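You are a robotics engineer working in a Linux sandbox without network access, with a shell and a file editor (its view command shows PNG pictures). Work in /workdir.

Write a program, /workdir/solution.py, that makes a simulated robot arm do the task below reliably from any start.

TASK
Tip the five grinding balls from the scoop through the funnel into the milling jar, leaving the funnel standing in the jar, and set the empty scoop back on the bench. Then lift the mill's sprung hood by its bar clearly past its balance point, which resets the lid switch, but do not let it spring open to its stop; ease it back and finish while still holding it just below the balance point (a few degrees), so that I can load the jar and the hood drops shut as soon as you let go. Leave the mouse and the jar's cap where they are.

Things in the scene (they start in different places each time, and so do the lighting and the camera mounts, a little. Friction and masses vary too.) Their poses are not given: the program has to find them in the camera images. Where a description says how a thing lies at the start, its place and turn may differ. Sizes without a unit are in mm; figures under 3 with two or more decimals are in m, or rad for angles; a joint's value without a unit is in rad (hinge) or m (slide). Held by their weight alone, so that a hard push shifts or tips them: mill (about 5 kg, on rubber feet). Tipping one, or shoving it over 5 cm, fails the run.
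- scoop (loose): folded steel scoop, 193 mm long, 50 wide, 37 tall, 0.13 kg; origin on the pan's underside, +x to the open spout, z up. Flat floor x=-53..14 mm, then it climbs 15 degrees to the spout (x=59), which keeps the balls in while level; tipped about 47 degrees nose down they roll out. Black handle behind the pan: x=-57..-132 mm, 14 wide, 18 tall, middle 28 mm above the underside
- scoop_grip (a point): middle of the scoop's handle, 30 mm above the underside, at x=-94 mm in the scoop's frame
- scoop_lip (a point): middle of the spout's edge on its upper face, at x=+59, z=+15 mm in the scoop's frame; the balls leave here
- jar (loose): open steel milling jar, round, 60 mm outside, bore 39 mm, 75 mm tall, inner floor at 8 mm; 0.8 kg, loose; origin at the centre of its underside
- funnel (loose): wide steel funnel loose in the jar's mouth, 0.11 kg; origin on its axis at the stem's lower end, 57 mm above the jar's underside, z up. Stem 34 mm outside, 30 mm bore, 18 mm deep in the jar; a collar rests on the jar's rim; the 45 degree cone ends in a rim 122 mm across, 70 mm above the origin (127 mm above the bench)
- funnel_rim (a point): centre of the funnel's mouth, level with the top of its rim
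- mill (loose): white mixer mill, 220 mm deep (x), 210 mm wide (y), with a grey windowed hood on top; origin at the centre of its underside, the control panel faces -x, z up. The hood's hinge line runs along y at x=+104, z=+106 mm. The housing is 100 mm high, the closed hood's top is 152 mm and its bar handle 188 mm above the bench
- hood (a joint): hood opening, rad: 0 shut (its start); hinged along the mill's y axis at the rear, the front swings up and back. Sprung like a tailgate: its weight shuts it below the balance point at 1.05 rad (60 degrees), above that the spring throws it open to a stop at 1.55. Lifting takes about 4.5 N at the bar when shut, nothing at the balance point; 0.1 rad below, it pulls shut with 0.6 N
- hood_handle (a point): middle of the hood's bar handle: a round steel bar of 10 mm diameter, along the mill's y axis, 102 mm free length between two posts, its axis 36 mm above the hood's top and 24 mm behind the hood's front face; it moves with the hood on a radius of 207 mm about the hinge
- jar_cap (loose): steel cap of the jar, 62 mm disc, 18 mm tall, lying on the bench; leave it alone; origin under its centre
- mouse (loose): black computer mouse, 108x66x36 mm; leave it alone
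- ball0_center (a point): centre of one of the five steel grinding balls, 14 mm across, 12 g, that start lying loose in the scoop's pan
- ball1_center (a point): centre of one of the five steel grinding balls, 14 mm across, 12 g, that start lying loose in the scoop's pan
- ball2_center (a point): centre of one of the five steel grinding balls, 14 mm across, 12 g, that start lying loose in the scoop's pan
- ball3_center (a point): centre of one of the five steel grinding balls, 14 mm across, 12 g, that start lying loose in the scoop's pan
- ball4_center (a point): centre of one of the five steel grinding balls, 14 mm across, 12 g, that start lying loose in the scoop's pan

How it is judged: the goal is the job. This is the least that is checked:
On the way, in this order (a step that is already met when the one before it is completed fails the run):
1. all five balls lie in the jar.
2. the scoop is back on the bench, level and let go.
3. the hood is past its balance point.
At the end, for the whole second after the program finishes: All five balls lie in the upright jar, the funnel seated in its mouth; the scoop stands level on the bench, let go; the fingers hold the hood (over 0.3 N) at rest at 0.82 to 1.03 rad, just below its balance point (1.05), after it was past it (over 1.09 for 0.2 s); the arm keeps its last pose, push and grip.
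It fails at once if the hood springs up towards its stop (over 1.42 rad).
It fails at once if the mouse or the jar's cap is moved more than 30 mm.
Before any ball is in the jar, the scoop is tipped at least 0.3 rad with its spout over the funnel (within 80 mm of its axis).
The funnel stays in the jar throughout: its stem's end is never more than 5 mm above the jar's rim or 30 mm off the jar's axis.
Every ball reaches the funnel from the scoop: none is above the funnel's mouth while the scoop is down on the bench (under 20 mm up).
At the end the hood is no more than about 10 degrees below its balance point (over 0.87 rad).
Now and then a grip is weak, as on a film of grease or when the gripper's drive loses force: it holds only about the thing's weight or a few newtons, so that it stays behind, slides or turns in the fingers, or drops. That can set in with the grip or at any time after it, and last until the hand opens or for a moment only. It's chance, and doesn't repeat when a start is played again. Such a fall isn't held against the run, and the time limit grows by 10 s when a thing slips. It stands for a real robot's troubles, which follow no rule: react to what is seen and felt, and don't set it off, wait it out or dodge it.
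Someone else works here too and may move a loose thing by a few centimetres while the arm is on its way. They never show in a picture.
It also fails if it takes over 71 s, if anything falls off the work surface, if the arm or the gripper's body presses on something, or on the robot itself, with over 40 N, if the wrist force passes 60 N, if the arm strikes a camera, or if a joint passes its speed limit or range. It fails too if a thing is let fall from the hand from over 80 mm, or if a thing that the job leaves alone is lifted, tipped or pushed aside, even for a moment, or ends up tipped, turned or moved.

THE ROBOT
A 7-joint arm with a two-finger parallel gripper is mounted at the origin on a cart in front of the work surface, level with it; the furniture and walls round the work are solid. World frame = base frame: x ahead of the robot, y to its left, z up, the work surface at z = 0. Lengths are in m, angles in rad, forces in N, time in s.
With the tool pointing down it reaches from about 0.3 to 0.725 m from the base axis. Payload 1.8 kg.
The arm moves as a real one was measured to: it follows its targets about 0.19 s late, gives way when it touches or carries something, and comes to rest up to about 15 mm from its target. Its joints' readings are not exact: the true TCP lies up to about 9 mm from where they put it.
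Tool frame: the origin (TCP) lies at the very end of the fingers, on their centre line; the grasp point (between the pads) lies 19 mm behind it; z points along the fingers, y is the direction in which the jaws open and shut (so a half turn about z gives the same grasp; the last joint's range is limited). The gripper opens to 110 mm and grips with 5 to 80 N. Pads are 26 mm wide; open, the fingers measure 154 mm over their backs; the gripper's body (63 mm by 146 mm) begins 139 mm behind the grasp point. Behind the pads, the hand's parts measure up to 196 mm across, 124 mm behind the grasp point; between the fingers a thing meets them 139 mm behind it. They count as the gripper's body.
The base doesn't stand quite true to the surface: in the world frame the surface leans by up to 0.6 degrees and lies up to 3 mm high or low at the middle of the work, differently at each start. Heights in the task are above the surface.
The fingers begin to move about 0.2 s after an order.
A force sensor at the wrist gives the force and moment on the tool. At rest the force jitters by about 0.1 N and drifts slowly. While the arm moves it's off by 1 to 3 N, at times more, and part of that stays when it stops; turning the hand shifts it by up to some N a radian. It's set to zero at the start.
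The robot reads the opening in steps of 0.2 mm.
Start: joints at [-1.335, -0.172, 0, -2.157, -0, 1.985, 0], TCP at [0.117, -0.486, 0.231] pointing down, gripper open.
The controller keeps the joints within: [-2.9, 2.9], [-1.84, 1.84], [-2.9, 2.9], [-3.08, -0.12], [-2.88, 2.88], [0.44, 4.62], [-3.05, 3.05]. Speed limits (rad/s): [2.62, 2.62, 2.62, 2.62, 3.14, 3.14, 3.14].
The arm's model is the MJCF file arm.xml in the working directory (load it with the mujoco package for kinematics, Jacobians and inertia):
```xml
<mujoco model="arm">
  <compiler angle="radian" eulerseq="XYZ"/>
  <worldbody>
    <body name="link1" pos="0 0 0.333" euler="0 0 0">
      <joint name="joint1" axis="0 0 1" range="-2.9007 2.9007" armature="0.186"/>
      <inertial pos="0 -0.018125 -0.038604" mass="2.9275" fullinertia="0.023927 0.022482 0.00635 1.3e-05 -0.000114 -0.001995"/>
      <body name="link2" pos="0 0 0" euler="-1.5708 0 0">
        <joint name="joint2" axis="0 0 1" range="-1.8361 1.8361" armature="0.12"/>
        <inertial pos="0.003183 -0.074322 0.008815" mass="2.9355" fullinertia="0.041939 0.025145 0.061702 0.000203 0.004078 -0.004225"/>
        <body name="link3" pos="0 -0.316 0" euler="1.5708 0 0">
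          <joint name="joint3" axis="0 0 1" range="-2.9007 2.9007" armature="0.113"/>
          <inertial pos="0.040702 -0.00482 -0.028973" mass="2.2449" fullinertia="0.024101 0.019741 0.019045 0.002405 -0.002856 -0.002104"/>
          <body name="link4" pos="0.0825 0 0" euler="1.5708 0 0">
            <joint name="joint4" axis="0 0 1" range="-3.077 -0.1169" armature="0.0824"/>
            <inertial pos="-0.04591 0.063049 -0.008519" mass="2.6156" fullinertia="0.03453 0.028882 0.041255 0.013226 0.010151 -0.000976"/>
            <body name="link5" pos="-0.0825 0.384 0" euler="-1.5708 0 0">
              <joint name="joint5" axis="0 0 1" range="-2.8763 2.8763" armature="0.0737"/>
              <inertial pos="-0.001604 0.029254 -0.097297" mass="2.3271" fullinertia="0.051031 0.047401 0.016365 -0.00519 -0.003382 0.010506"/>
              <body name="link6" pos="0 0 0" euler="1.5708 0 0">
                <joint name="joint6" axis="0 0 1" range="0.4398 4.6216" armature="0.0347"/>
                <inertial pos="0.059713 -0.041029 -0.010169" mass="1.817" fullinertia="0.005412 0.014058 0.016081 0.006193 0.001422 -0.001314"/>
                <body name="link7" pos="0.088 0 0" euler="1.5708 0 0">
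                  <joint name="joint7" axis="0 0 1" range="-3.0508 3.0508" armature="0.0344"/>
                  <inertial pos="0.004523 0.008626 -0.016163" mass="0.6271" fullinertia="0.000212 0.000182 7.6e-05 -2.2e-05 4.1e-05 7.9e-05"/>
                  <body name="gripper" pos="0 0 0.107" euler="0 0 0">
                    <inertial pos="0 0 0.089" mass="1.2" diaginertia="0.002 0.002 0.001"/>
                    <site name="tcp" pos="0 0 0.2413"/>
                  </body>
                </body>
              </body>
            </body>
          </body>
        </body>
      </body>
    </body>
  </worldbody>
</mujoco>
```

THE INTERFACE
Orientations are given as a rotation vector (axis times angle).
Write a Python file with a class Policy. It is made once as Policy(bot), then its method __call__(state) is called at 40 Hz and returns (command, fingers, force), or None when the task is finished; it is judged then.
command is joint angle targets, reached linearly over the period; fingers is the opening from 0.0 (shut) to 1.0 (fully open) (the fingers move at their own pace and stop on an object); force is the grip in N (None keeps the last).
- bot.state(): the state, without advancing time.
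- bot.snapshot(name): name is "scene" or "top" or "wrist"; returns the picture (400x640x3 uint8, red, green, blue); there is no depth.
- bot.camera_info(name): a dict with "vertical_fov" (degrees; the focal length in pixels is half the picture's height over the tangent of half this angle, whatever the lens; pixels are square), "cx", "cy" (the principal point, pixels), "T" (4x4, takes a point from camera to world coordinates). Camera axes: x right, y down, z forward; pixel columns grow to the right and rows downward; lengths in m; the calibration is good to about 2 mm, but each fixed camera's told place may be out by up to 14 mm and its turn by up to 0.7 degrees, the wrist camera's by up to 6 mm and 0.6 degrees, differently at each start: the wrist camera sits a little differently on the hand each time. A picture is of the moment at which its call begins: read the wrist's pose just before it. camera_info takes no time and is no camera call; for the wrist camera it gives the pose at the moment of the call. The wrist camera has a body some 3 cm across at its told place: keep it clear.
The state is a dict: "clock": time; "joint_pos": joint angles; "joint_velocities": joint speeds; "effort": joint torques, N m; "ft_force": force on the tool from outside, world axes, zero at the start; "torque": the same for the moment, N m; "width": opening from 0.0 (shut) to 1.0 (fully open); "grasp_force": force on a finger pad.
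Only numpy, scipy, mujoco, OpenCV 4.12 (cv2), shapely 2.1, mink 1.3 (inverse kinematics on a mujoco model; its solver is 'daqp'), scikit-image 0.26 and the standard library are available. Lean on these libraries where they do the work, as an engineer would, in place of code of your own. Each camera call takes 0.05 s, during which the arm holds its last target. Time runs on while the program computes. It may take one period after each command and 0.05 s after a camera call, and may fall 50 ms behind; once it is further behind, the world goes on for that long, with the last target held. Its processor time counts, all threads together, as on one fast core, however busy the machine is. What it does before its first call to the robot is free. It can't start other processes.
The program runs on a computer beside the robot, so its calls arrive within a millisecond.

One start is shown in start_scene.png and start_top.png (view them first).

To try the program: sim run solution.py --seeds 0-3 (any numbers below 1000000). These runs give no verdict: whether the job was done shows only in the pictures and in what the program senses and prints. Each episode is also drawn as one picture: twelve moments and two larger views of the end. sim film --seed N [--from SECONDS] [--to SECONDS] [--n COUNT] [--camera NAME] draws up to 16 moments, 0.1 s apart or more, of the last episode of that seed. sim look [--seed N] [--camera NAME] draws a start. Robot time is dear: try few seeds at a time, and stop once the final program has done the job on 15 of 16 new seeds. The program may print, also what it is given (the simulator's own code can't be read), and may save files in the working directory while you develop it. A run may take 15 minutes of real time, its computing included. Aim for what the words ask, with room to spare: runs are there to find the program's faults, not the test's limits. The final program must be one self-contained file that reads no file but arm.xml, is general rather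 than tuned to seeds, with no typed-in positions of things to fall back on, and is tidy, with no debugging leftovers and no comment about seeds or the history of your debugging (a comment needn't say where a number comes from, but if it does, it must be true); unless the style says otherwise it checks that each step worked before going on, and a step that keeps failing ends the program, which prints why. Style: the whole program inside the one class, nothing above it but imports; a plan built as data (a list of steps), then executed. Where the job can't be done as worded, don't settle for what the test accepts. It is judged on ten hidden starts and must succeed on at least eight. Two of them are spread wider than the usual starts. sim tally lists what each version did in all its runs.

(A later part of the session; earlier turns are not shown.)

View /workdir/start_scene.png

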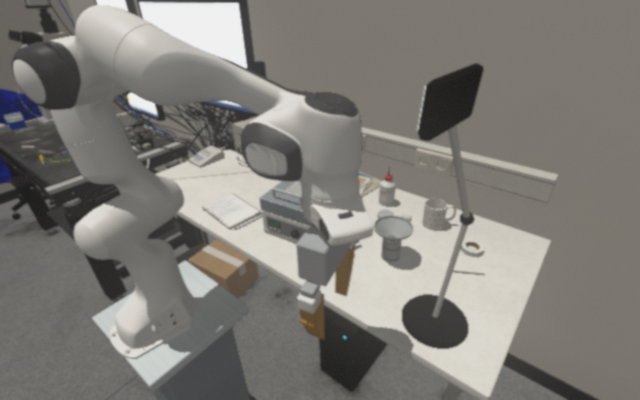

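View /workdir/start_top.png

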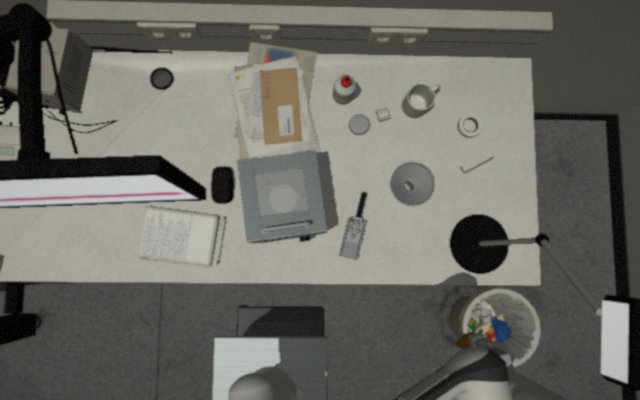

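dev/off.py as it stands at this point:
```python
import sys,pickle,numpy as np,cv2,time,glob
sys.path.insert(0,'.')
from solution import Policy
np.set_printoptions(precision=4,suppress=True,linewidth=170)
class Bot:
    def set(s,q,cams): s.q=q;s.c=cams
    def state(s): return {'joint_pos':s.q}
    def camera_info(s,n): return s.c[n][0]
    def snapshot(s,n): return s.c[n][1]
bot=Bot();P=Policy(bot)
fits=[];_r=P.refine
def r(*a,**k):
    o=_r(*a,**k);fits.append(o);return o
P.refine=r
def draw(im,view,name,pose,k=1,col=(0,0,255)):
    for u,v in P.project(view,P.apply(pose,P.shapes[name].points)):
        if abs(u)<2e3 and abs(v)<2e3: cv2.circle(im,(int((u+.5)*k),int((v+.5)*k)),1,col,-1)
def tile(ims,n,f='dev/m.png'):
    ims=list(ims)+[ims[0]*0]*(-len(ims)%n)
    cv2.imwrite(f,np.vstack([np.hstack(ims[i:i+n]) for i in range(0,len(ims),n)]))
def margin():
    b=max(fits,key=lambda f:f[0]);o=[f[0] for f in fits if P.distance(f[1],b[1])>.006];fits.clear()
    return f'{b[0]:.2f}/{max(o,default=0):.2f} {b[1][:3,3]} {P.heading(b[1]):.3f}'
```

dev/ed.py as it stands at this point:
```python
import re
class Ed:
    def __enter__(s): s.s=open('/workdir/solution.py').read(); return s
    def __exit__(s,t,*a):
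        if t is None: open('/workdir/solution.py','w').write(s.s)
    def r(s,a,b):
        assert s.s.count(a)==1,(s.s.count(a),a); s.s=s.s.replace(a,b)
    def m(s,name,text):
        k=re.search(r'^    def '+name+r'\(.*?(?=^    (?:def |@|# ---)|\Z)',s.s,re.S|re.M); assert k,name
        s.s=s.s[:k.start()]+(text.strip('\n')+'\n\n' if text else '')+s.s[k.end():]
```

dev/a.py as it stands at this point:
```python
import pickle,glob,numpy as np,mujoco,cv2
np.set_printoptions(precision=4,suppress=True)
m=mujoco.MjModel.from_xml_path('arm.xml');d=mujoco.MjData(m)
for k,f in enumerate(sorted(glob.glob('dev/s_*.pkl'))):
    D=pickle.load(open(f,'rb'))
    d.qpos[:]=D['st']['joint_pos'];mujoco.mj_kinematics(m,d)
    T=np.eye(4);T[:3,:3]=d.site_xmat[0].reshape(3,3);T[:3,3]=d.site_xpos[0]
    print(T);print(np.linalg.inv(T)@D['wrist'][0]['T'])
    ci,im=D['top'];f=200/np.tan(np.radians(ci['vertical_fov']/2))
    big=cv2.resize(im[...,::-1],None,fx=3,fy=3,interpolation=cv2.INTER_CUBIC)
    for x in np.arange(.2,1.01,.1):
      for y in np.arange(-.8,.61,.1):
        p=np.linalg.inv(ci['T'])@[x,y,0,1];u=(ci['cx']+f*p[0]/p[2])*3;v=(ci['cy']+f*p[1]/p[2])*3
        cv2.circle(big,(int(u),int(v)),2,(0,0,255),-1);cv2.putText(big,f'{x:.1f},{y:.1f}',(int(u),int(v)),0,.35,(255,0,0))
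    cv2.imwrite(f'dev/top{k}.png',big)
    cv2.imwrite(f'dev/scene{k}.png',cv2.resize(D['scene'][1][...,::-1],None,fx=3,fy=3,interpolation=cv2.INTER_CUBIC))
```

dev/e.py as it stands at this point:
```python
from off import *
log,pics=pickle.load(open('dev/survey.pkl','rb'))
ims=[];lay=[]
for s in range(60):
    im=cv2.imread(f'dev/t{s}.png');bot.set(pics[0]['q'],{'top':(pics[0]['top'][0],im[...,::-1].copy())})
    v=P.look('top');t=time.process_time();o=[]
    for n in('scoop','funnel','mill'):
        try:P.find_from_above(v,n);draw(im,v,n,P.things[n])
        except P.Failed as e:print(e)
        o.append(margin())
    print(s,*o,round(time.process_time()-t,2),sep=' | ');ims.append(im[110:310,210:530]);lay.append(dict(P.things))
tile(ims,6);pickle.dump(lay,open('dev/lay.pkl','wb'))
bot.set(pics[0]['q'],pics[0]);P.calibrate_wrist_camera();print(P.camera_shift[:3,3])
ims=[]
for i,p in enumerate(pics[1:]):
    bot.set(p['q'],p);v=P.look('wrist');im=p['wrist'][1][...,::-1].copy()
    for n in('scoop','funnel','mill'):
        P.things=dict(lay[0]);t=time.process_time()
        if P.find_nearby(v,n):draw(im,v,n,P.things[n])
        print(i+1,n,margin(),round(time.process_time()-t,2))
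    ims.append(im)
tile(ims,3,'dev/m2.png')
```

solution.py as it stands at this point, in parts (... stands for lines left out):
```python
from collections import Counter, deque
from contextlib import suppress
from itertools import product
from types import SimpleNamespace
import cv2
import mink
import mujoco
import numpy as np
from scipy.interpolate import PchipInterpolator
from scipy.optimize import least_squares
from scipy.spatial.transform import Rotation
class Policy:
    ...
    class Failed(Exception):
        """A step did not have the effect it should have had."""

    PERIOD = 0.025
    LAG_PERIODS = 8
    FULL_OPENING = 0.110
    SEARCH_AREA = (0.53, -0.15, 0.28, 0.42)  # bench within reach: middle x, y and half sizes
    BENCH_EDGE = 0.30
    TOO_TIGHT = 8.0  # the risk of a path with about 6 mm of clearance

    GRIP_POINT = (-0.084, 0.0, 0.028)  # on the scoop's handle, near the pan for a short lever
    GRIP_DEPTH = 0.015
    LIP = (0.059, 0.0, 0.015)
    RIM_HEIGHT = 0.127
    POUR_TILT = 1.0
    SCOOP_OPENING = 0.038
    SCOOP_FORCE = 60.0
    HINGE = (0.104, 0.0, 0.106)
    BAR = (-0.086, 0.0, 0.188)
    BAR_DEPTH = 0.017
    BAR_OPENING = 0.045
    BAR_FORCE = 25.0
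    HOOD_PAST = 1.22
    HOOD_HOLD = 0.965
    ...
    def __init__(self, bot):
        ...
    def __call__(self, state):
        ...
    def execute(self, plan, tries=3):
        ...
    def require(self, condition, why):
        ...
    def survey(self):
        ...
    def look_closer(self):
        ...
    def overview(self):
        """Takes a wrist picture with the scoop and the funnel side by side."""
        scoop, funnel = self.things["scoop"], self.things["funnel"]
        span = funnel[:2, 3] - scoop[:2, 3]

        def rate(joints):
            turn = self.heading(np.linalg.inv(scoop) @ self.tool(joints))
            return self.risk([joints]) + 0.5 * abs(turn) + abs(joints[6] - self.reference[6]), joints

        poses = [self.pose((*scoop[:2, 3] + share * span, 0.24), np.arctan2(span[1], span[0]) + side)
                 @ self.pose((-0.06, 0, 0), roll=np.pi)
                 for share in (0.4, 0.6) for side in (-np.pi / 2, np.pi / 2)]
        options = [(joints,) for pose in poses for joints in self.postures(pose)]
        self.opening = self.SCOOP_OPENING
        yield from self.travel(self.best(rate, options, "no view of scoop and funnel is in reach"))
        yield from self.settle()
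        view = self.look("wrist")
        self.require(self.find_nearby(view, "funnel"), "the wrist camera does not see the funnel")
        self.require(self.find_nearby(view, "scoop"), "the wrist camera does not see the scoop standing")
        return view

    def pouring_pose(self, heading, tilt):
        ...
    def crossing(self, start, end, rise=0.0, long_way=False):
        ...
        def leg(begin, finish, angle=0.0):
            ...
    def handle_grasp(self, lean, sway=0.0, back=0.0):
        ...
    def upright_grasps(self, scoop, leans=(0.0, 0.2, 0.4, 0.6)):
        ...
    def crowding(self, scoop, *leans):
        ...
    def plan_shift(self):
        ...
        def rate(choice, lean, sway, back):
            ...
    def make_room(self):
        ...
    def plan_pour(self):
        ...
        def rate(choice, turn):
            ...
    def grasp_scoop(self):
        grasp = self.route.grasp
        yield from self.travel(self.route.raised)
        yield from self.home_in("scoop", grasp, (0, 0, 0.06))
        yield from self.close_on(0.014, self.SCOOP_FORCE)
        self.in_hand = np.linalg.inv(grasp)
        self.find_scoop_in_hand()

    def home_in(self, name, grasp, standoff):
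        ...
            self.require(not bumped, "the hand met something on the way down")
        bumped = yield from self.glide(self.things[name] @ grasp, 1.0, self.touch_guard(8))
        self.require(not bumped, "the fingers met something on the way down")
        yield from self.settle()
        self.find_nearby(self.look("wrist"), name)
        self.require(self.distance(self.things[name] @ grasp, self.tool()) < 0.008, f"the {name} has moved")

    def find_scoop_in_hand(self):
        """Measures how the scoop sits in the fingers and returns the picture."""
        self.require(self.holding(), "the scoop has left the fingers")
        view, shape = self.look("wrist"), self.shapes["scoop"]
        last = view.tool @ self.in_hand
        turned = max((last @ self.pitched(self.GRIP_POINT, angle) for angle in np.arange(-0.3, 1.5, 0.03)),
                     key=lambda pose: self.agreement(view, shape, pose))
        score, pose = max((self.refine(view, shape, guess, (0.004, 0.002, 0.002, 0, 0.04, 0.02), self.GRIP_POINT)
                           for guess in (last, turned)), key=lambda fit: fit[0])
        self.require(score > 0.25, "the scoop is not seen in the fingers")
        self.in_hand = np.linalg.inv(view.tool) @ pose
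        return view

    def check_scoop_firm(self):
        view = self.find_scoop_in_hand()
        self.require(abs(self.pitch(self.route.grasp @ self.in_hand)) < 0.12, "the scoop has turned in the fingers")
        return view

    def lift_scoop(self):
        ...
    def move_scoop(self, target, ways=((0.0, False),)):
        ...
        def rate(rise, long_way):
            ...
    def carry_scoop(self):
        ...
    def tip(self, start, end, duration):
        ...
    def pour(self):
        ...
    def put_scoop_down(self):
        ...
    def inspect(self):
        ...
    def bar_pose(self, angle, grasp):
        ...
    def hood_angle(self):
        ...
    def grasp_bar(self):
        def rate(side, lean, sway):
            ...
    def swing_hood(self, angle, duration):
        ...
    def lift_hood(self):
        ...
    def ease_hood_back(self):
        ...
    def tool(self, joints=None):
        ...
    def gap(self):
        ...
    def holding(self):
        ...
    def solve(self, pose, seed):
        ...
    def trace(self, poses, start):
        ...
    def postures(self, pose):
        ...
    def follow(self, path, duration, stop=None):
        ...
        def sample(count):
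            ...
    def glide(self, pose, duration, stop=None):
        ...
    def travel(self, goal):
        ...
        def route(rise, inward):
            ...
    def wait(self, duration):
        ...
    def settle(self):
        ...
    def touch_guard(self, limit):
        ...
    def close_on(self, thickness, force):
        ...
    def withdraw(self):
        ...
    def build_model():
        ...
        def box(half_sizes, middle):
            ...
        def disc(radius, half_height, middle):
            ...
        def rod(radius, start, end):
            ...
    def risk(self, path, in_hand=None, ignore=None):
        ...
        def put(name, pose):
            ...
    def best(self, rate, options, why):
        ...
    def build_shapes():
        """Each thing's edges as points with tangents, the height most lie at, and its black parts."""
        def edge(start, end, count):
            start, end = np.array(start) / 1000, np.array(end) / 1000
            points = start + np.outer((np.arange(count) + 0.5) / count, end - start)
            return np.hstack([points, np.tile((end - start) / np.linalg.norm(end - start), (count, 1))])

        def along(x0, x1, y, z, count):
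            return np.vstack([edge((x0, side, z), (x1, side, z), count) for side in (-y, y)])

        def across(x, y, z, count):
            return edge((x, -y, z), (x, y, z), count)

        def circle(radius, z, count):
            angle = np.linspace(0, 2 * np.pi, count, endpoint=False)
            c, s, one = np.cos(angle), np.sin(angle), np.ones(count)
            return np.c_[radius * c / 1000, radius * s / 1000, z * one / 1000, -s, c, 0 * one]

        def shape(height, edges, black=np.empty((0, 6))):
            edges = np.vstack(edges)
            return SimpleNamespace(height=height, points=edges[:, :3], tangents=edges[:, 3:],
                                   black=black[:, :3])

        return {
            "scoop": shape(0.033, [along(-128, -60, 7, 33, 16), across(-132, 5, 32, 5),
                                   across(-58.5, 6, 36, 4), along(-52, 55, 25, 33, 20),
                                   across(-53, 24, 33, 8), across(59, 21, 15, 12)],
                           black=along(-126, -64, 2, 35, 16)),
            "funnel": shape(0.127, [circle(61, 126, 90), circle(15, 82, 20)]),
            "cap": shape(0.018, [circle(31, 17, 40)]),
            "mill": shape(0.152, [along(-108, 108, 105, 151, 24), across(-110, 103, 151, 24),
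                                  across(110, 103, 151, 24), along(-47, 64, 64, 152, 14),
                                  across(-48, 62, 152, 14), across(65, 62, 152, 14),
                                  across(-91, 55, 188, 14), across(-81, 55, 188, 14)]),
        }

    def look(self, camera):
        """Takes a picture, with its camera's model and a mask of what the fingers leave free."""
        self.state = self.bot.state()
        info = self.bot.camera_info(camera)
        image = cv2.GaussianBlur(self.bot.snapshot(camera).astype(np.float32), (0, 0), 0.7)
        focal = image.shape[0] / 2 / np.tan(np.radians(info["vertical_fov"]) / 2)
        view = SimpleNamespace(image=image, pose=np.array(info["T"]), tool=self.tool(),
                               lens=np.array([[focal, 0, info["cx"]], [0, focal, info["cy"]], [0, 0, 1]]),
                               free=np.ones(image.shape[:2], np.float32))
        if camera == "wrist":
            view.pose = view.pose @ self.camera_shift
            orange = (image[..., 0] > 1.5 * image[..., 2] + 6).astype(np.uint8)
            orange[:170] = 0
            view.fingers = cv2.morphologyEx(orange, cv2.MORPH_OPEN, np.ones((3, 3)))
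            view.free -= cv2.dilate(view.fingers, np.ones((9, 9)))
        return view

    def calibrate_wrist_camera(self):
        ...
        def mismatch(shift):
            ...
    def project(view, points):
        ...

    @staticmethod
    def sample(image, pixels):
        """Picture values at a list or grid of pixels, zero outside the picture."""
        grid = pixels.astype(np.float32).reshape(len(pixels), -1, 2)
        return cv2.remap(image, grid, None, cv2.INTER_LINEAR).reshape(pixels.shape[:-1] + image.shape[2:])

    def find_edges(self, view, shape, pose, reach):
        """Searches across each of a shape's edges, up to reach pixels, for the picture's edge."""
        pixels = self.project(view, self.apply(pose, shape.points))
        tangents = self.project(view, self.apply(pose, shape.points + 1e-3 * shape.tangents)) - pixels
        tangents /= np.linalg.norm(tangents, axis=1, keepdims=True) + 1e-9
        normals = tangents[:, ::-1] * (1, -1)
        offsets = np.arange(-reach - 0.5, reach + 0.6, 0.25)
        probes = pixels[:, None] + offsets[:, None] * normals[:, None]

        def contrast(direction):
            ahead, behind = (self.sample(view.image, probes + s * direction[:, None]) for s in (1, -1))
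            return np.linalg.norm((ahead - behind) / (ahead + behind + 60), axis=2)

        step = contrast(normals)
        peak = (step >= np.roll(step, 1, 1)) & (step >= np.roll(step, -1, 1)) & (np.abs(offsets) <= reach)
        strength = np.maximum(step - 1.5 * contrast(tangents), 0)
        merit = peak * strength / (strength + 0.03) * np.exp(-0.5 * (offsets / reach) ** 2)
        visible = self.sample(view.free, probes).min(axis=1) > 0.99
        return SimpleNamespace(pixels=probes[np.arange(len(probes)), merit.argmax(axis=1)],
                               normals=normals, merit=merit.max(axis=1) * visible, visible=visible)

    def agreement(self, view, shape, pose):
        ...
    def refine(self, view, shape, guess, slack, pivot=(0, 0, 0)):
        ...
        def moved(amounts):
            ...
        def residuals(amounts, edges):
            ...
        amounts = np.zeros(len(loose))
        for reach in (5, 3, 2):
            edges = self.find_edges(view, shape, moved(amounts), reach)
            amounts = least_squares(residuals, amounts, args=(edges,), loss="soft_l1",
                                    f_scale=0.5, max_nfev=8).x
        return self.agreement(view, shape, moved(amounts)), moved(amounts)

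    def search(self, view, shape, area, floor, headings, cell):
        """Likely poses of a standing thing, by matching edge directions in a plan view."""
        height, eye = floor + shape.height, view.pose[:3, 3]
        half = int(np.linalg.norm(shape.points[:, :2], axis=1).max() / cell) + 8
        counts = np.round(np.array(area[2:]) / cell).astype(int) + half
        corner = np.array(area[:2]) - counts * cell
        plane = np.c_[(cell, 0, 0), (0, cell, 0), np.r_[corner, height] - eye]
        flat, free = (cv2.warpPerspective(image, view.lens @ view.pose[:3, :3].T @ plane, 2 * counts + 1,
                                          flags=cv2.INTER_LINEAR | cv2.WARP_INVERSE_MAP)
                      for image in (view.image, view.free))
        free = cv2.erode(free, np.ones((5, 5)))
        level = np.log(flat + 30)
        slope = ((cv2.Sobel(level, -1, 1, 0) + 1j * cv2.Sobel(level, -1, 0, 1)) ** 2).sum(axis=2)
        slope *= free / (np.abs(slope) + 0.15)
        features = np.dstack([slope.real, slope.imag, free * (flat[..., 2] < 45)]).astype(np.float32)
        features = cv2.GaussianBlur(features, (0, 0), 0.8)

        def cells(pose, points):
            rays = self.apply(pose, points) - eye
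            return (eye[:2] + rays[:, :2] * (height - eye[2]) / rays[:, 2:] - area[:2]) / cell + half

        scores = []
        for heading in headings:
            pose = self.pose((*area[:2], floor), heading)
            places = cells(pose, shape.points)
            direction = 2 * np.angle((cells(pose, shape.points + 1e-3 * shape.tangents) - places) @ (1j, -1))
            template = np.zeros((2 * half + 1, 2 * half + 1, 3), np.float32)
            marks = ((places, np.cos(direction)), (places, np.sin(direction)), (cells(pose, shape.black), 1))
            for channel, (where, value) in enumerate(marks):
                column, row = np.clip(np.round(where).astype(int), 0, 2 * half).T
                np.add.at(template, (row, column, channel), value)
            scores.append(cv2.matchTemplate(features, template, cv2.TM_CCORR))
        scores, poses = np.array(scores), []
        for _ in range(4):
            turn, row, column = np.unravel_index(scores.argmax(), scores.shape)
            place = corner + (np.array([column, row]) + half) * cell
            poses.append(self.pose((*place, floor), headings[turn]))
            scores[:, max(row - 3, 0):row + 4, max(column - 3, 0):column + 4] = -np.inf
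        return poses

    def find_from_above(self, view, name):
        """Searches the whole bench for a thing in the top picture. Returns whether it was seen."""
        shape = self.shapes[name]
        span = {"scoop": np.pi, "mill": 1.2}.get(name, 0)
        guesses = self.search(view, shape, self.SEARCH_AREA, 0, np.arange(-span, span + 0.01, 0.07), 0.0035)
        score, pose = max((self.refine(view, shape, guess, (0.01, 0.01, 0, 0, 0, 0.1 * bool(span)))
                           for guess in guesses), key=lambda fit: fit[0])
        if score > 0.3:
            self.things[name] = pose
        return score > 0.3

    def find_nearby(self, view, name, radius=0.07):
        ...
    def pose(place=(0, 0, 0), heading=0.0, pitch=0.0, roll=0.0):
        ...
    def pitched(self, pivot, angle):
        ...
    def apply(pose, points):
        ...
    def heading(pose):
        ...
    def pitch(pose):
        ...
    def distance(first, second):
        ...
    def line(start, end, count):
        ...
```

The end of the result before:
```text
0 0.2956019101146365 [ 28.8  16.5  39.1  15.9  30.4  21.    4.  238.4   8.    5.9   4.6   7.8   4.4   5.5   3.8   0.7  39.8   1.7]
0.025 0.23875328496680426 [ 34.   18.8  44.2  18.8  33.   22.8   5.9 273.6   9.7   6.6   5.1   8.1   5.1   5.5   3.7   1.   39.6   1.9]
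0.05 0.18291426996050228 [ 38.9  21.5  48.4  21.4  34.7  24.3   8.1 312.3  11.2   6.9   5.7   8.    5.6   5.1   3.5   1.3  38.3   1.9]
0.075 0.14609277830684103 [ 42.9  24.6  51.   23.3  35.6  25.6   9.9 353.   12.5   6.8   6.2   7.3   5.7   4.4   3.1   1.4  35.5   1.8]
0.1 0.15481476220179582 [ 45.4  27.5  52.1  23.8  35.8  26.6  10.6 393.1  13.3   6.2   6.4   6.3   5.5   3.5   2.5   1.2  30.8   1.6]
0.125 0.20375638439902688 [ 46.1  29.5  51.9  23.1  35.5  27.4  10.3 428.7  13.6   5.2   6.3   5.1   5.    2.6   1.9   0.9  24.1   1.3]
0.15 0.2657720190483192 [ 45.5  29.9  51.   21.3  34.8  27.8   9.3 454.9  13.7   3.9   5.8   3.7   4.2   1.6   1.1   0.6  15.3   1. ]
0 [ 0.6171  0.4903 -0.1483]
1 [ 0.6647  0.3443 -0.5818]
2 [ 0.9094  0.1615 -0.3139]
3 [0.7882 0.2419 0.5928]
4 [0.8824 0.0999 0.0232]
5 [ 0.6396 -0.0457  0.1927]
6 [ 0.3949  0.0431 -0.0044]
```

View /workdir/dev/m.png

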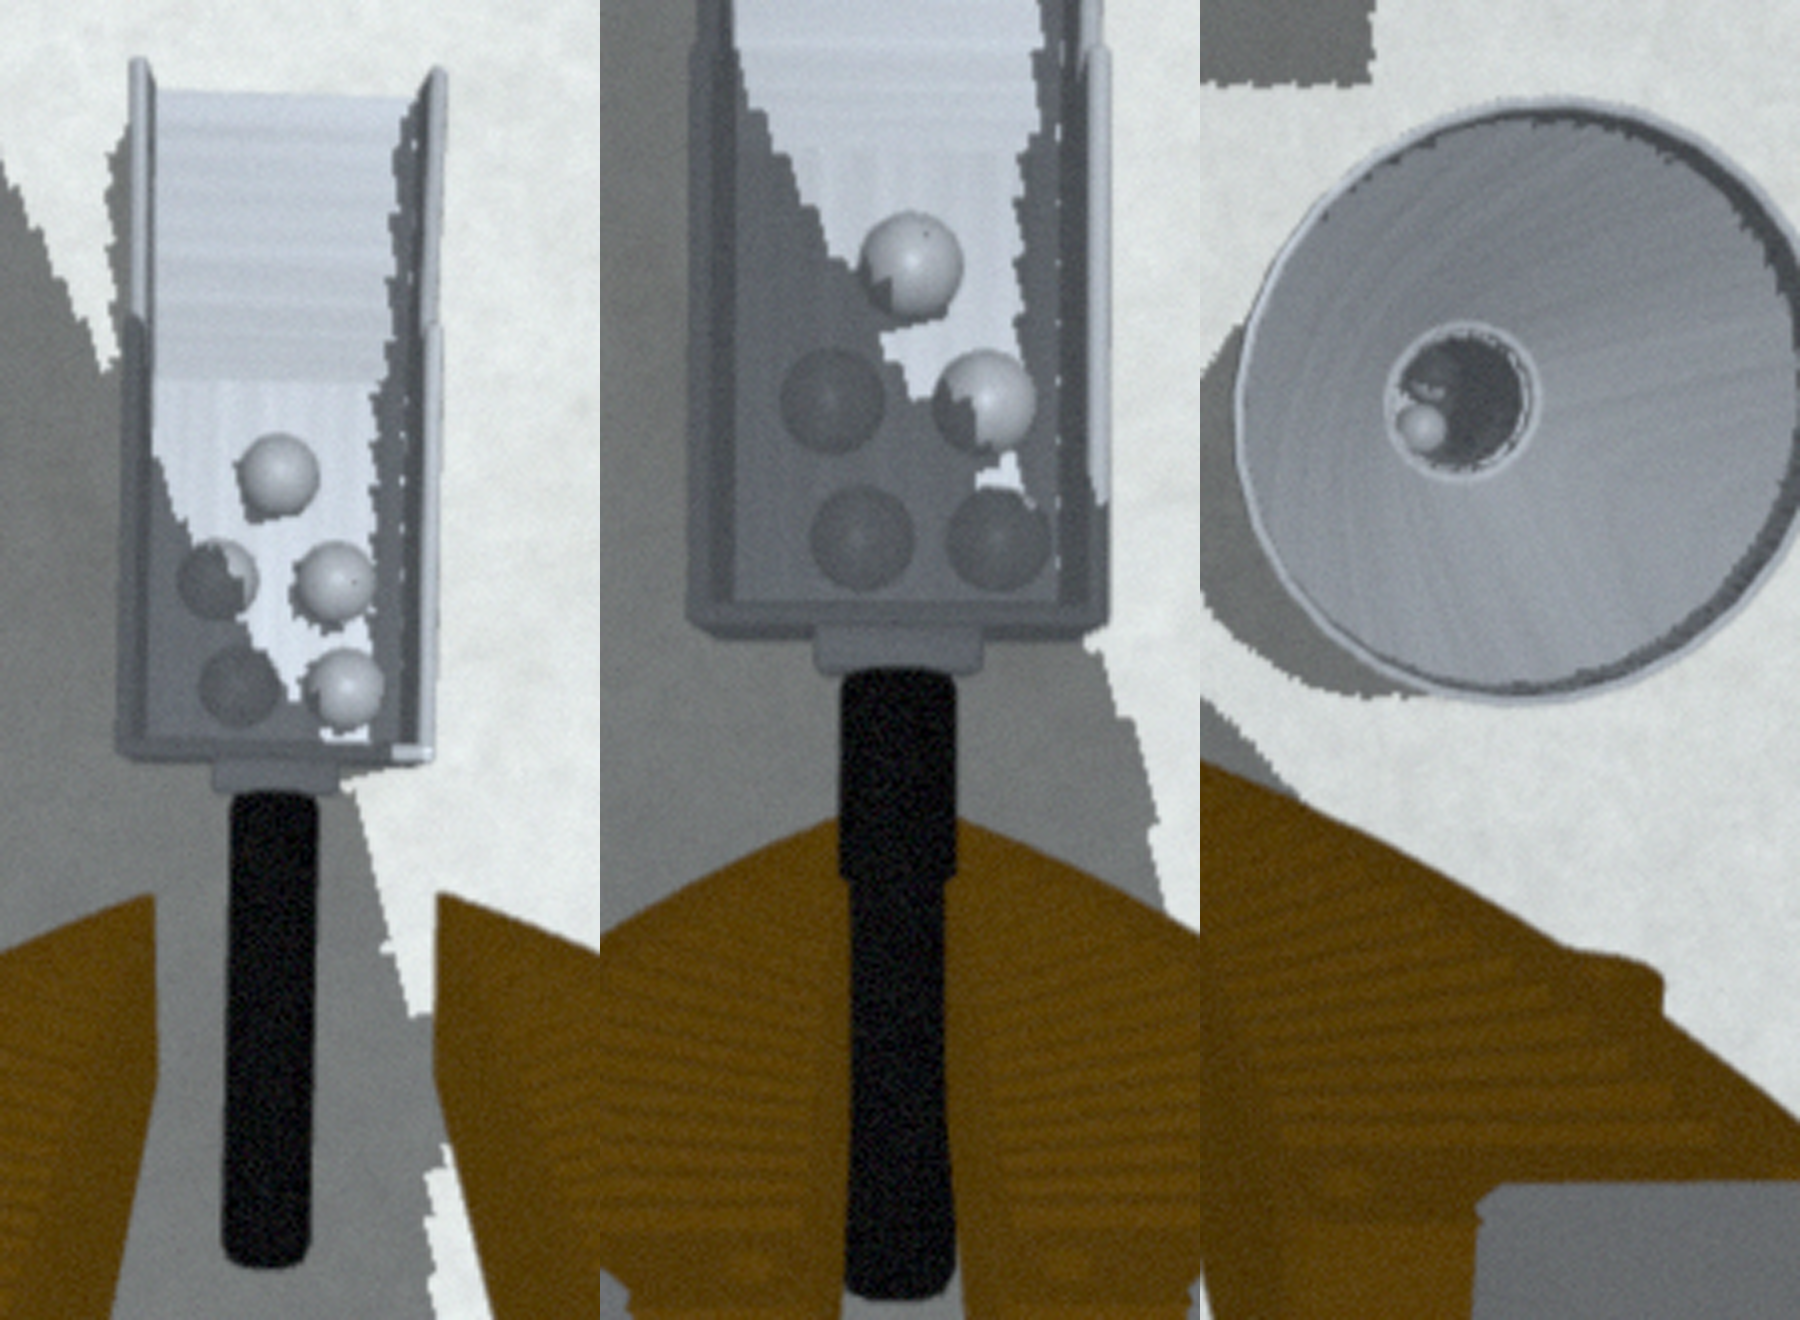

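```bash
cd /workdir; cat > dev/h.py <<'E'
from off import *
from scipy.optimize import least_squares
log,pics,shift=pickle.load(open('dev/run_0.pkl','rb'));P.camera_shift=shift
def V(i):
    p=pics[i];bot.set(p['st']['joint_pos'],{p['name']:(p['ci'],p['im'])});return P.look(p['name'])
v=V(4);px=lambda u,w:np.array([240+u/4-.375,w/4-.375])
X=np.array([(59,0,15),(14,0,3),(-132,0,34.5)])/1e3;U=np.array([px(281,94),px(273,381),px(266,1269)])
r=least_squares(lambda a:(P.project(v,P.apply(P.pose(a[:3],a[3]),X))-U).ravel(),[.4,-.32,0,2.9]);print(r.x,r.fun);T=P.pose(r.x[:3],r.x[3])
for n,a,b,h in[('rear',(115,752),(435,758),25),('rearwall front',(125,322),(442,326),25),('ramp wall tip',(129,60),(448,68),25),('handle front',(231,790),(318,792),7),('handle end',(222,1240),(311,1242),7)]:
    U=np.array([px(*a),px(*b)])
    r=least_squares(lambda a:(P.project(v,P.apply(T,np.array([(a[0],a[1]+h,a[2]),(a[0],a[1]-h,a[2])])/1e3))-U).ravel(),[0,0,30.]);print(n,r.x)
    for z in(28,31,34,37):
      r=least_squares(lambda a:(P.project(v,P.apply(T,np.array([(a[0],a[1]+a[2],z),(a[0],a[1]-a[2],z)])/1e3))-U).ravel(),[0,0,30.]);print('   z',z,r.x.round(1),end='')
    print()
L,sp=pickle.load(open('dev/survey.pkl','rb'))
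z=lambda im,x0,y0,w,h,k:cv2.resize(np.clip(im[y0:y0+h,x0:x0+w,::-1]*1.6,0,255).astype('u1'),None,fx=k,fy=k,interpolation=2)
tile([z(sp[7]['wrist'][1],420,100,140,200,5),z(pics[16]['im'],130,0,280,400,2.5)],2)
E
python dev/h.py
```

View /workdir/dev/m.png

```text
[ 0.3992 -0.3224  0.0017  2.8861] [-0.492  -0.0726  0.6722  0.1003 -0.1421 -0.0219]
rear [-51.7348  -0.6005  33.7534]
   z 28 [-51.6  -0.6  25.5]   z 31 [-51.7  -0.6  25.3]   z 34 [-51.7  -0.6  25. ]   z 37 [-51.8  -0.6  24.7]
rearwall front [16.3075 -1.1588 30.7317]
   z 28 [17.1 -1.2 25.3]   z 31 [16.2 -1.2 25. ]   z 34 [15.4 -1.1 24.7]   z 37 [14.6 -1.1 24.4]
ramp wall tip [56.5772 -1.4629 32.1444]
   z 28 [58.4 -1.5 25.4]   z 31 [57.1 -1.5 25.1]   z 34 [55.8 -1.5 24.8]   z 37 [54.5 -1.4 24.5]
handle front [-57.3587  -0.572   25.9583]
   z 28 [-57.4  -0.6   6.9]   z 31 [-57.4  -0.6   6.9]   z 34 [-57.4  -0.6   6.8]   z 37 [-57.4  -0.5   6.7]
handle end [-128.1517   -0.1202   32.5575]
   z 28 [-129.4   -0.1    7.1]   z 31 [-128.6   -0.1    7. ]   z 34 [-127.8   -0.1    7. ]   z 37 [-127.    -0.1    6.9]
```

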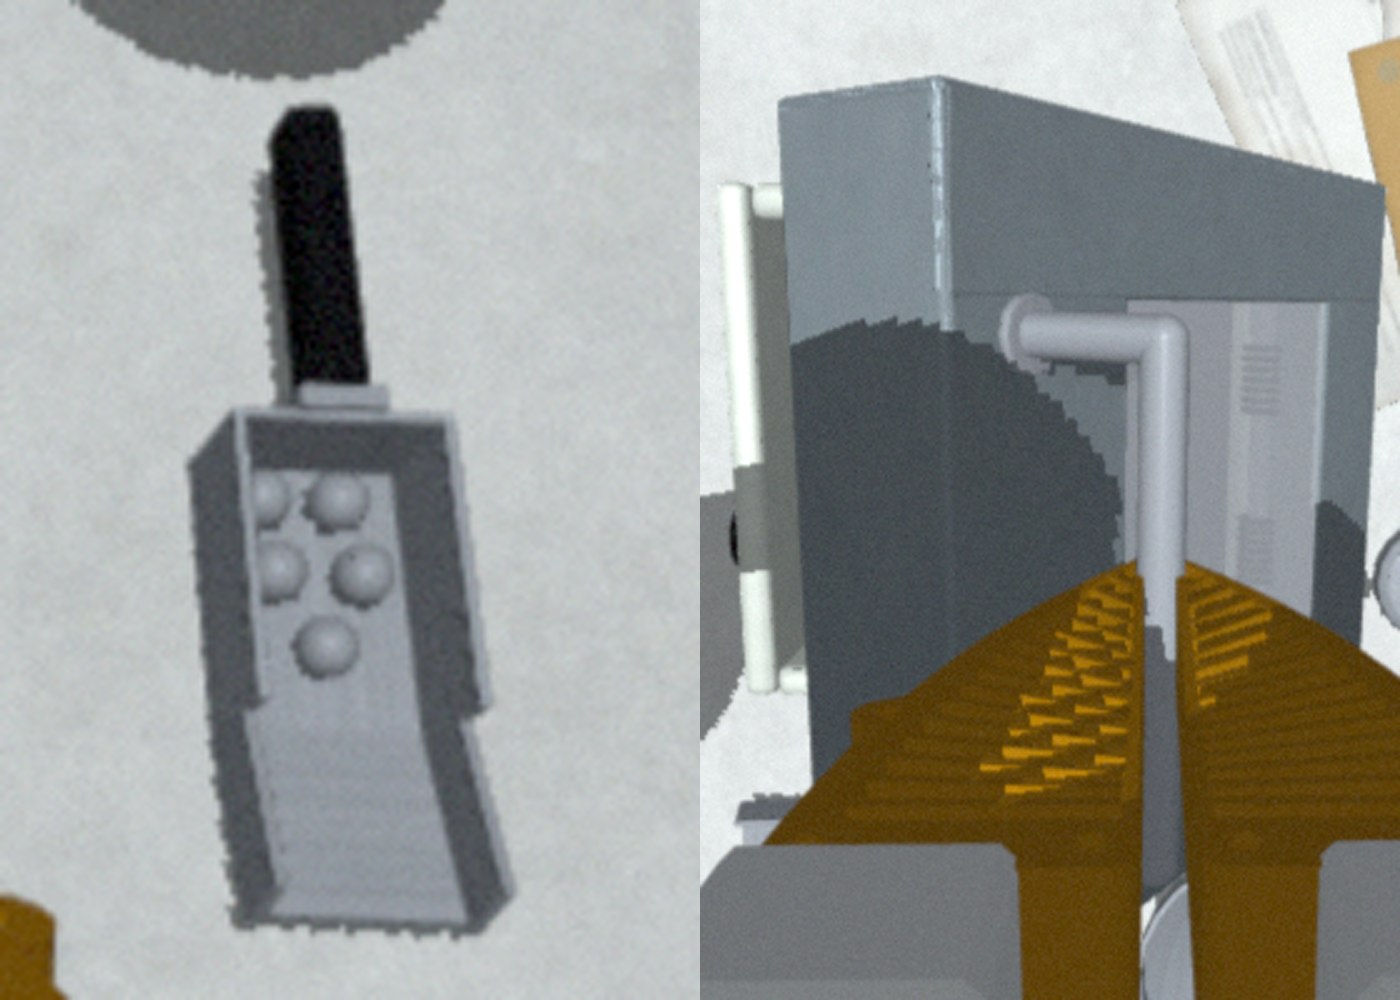

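```bash
cd /workdir; cat > dev/x.py <<'E'
from ed import Ed
with Ed() as e:
    a=e.s.index('        return {\n            "scoop": shape(');b=e.s.index('    def look(self')
    e.s=e.s[:a]+'''        hood_top = [along(-108, 108, 105, 151, 24), across(-110, 103, 151, 24), across(110, 103, 151, 24),
                    along(-47, 64, 64, 152, 14), across(-48, 62, 152, 14), across(65, 62, 152, 14)]
        handle = [along(-128, -60, 7, 32, 14), across(-132, 4, 34.5, 10), across(-57.3, 6, 36, 10)]
        pan = [along(-52, 14, 25, 32, 12), both_sides((17, 25, 22), (55, 25, 32), 8),
               across(-52.5, 24, 32, 8), across(14, 17, 3, 6), across(59, 20, 15, 16)]
        return {
            "scoop": shape(0.033, handle + pan, black=along(-126, -64, 2, 35, 16)),
            "funnel": shape(0.127, [circle(61, 126, 90), circle(58.5, 127, 45),
                                    circle(17.5, 82, 12), circle(15, 82, 12)]),
            "cap": shape(0.018, [circle(31, 17, 40)]),
            "mill": shape(0.152, hood_top + [across(-91, 55, 188, 14), across(-81, 55, 188, 14)]),
            "hood": shape(0.152, hood_top + [across(-110, 103, 104, 40),
                                             both_sides((-110, 105, 106), (-110, 105, 150), 14),
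                                             both_sides((-86, 61, 158), (-86, 61, 184), 8),
                                             both_sides((-86, 51, 158), (-86, 51, 180), 8)]),
        }

'''+e.s[b:]
    e.r('''        def along(x0, x1, y, z, count):
            return np.vstack([edge((x0, side, z), (x1, side, z), count) for side in (-y, y)])
''','''        def both_sides(start, end, count):
            return np.vstack([edge(start, end, count) * (1, side, 1, 1, side, 1) for side in (-1, 1)])

        def along(x0, x1, y, z, count):
            return both_sides((x0, y, z), (x1, y, z), count)
''')
    e.m('find_nearby','''
    def find_nearby(self, view, name):
        """Updates a thing's pose from a wrist picture. Returns whether it was seen."""
        shape, known = self.shapes[name], self.things[name]
        turns = {"scoop": 8, "mill": 4}.get(name, 0)
        found = self.search(view, shape, (*known[:2, 3], 0.08, 0.08), known[2, 3],
                            self.heading(known) + 0.06 * np.arange(-turns, turns + 1), 0.002)
        slack = (0.01, 0.01, 0.004, 0, 0, 0.1 * bool(turns))
        _, rough = self.best_fit(view, shape, found, slack)
        sight = self.apply(rough, shape.points.mean(axis=0)) - view.pose[:3, 3]
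        guesses = [self.pose(sight / sight[2] * (floor - rough[2, 3])) @ rough @ self.pose((slide, 0, 0))
                   for floor in np.linspace(-0.012, 0.012, 7) for slide in np.linspace(-0.006, 0.006, 9)]
        score, pose = self.best_fit(view, shape, guesses, slack)
        if score > self.SEEN:
            self.things[name] = pose
        return score > self.SEEN
''')
    e.r('''    def search(self''','''    def best_fit(self, view, shape, guesses, slack, pivot=(0, 0, 0)):
        """Refines the likeliest guesses and returns the best (agreement, pose)."""
        likeliest = sorted(guesses, key=lambda guess: -self.agreement(view, shape, guess))[:4]
        return max((self.refine(view, shape, guess, slack, pivot) for guess in likeliest), key=lambda fit: fit[0])

    def search(self''')
    e.r('''max((self.refine(view, shape, guess, (0.01, 0.01, 0, 0, 0, 0.1 * bool(span)))
                           for guess in guesses), key=lambda fit: fit[0])''','self.best_fit(view, shape, guesses, (0.01, 0.01, 0, 0, 0, 0.1 * bool(span)))')
    e.s=e.s.replace("score > 0.3","score > self.SEEN")
    e.r("    BENCH_EDGE =","    SEEN = 0.3  # the least agreement with a picture that counts as seeing a thing\n    BENCH_EDGE =")
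    e.m('find_scoop_in_hand','''
    def find_scoop_in_hand(self):
        """Measures how the scoop sits in the fingers and returns the picture."""
        self.require(self.holding(), "the scoop has left the fingers")
        view = self.look("wrist")
        guesses = [view.tool @ self.in_hand @ self.pitched(self.GRIP_POINT, angle) @ self.pose((slide, 0, 0))
                   for angle in np.arange(-5, 30) * 0.05 for slide in (-0.003, 0, 0.003)]
        score, pose = self.best_fit(view, self.shapes["scoop"], guesses,
                                    (0.004, 0.002, 0.002, 0, 0.02, 0.02), self.GRIP_POINT)
        self.require(score > self.SEEN, "the scoop is not seen in the fingers")
        self.in_hand = np.linalg.inv(view.tool) @ pose
        return view
''')
    e.r('''    def find_from_above(''','''    def ball_scores(self, view, centres):
        """From 0 to 1 for each point: how much of a ball's outline shows around it."""
        angles = np.linspace(0, 2 * np.pi, 20, endpoint=False)
        outward = np.c_[np.cos(angles), np.sin(angles)]
        radii = 0.007 * view.lens[0, 0] / ((centres - view.pose[:3, 3]) @ view.pose[:3, 2])
        outline = self.project(view, centres)[:, None] + radii[:, None, None] * outward
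        return self.edge_strength(view, outline, outward)[1].mean(axis=1)

    def find_from_above(''')
    e.r('''
        def contrast(direction):
            ahead, behind = (self.sample(view.image, probes + s * direction[:, None]) for s in (1, -1))
            return np.linalg.norm((ahead - behind) / (ahead + behind + 60), axis=2)

        step = contrast(normals)
''','''        step, strength = self.edge_strength(view, probes, normals[:, None])
''')
    e.r('''        strength = np.maximum(step - 1.5 * contrast(tangents), 0)
        merit = peak * strength / (strength + 0.03) *''','''        merit = peak * strength *''')
    e.r('''    def find_edges(''','''    def edge_strength(self, view, pixels, normals):
        """The contrast along the normals, and from 0 to 1 how clearly an edge faces that way."""
        def contrast(direction):
            ahead, behind = (self.sample(view.image, pixels + sign * direction) for sign in (1, -1))
            return np.linalg.norm((ahead - behind) / (ahead + behind + 60), axis=2)

        step = contrast(normals)
        excess = np.maximum(step - 1.5 * contrast(normals[..., ::-1] * (1, -1)), 0)
        return step, excess / (excess + 0.03)

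    def find_edges(''')
E
python dev/x.py; cat > dev/h.py <<'E'
from off import *
log,pics,shift=pickle.load(open('dev/run_0.pkl','rb'));P.camera_shift=shift
lay=pickle.load(open('dev/lay.pkl','rb'));ims=[]
def V(i):
    p=pics[i];bot.set(p['st']['joint_pos'],{p['name']:(p['ci'],p['im'])});ims.append(p['im'][...,::-1].copy());return P.look(p['name'])
for i,ns in[(2,'sf'),(3,'s'),(4,'s'),(5,'s'),(11,'sf'),(12,'m'),(13,'m')]:
    v=V(i)
    for n in ns:
        n={'s':'scoop','f':'funnel','m':'mill'}[n];P.things=dict(lay[0]);t=time.process_time();P.find_nearby(v,n);print(i,n,margin(),time.process_time()-t);draw(ims[-1],v,n,P.things[n])
M=P.things['mill']
P.in_hand=np.linalg.inv(P.handle_grasp(.2)@P.pose((0,0,.01)));P.holding=lambda:1
for i in(6,7,8,9,10):
    V(i);v=P.find_scoop_in_hand();T=v.tool@P.in_hand;draw(ims[-1],v,'scoop',T)
    x,y=np.mgrid[-.043:.05:.001,-.015:.0151:.001].reshape(2,-1);t=time.process_time()
    print(i,margin(),P.apply(P.in_hand,P.GRIP_POINT),np.arcsin(P.in_hand[2,0]),P.ball_scores(v,P.apply(T,np.c_[x,y,.01+.27*np.maximum(x-.014,0)])).max(),time.process_time()-t)
H=P.shapes['hood'];k=abs(H.points[:,2]-.104)<1e-6
for i,a in((14,.758),(15,1.213),(16,.98)):
    v=V(i)
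    for z in(.1,.102,.106,.104):
        H.points[k,2]=z
        s,T=P.best_fit(v,H,[P.pose((0,0,dz))@M@P.pitched(P.HINGE,a+d) for d in np.arange(-.1,.1,.01) for dz in(-.005,0,.005)],(.004,.004,.004,.01,.03,.01),P.BAR)
        print(i,z,round(s,2),a,P.pitch(T),P.apply(np.linalg.inv(v.tool)@T,P.BAR),P.apply(np.linalg.inv(M)@T,P.HINGE)-P.HINGE)
    draw(ims[-1],v,'hood',T)
tile(ims[:5]+ims[7:8]+ims[-3:],3)
E
OMP_NUM_THREADS=1 python dev/h.py
```

View /workdir/dev/m.png

```text
2 scoop 0.66/0.59 [ 0.398  -0.3252  0.0041] 2.877 0.19587237399999996
2 funnel 0.58/0.57 [ 0.6091 -0.3591  0.0039] 0.000 0.10081164600000003
3 scoop 0.72/0.49 [ 0.4006 -0.3241  0.0011] 2.875 0.18877825700000006
4 scoop 0.71/0.46 [ 0.3995 -0.3212  0.0014] 2.875 0.18524656399999995
5 scoop 0.71/0.48 [ 0.3987 -0.3197  0.0009] 2.879 0.19156188200000002
11 scoop 0.67/0.44 [ 0.3957 -0.3338  0.0062] 2.883 0.17746339399999989
11 funnel 0.63/0.00 [ 0.6061 -0.3633 -0.0053] 0.000 0.09793127300000015
12 mill 0.72/0.46 [ 0.5303 -0.1247  0.0048] -0.183 0.171552559
13 mill 0.64/0.35 [ 0.5306 -0.1231  0.0066] -0.185 0.17551571200000016
6 0.44/0.38 [ 0.4019 -0.3236  0.0037] 2.889 [ 0.0042  0.0002 -0.0264] 0.1714064468712024 0.65126485 0.005649546999999977
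7 0.68/0.00 [ 0.4028 -0.3184  0.0287] 2.883 [ 0.0087  0.0003 -0.0256] 0.1699889583580883 0.7328135 0.005254204999999956
8 0.68/0.00 [ 0.5833 -0.4216  0.1674] 1.039 [ 0.0083  0.0003 -0.0242] 0.19750680786564379 0.7127784 0.005088365999999844
9 0.66/0.00 [ 0.5839 -0.4059  0.1666] 1.051 [ 0.0082 -0.0003 -0.0237] 0.3097628426268258 0.2632349 0.005503496000000219
10 0.67/0.00 [ 0.4035 -0.322   0.0097] 2.888 [ 0.0082  0.0001 -0.0236] 0.31017779478891944 0.31039283 0.005097906000000041
14 0.1 0.64 0.758 0.7618915012701301 [ 0.0029  0.0026 -0.0138] [ 0.0009 -0.0037 -0.0019]
14 0.102 0.64 0.758 0.7612674123089695 [ 0.0027  0.0021 -0.0152] [ 0.0006 -0.0038 -0.0004]
14 0.106 0.63 0.758 0.749946789267372 [ 0.0023 -0.0004 -0.0158] [ 0.0003 -0.0037  0.0011]
14 0.104 0.64 0.758 0.7663867145420086 [ 0.0022  0.0023 -0.0177] [-0.0002 -0.0038  0.0017]
15 0.1 0.62 1.213 1.2145063334182813 [ 0.0037  0.0015 -0.0104] [ 0.0014 -0.0053 -0.0028]
15 0.102 0.64 1.213 1.2124416866682575 [ 0.003   0.0008 -0.0129] [ 0.0011 -0.005  -0.0004]
15 0.106 0.64 1.213 1.202629276368971 [ 0.0029 -0.0012 -0.0164] [ 0.0011 -0.005   0.0031]
15 0.104 0.68 1.213 1.2039315036083011 [ 0.0031 -0.0008 -0.0136] [ 0.0012 -0.0049  0.0003]
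16 0.1 0.67 0.98 0.9793413922861297 [ 0.0031  0.0018 -0.0109] [ 0.0011 -0.0044 -0.0028]
16 0.102 0.66 0.98 0.9874745747549393 [ 0.0029  0.0025 -0.0149] [ 0.0002 -0.0049  0.001 ]
16 0.106 0.66 0.98 0.9695962547048882 [ 0.0027 -0.0009 -0.015 ] [ 0.0004 -0.0046  0.0018]
16 0.104 0.68 0.98 0.9652906397798675 [ 0.0032 -0.0011 -0.0121] [ 0.0012 -0.0044 -0.001 ]
```

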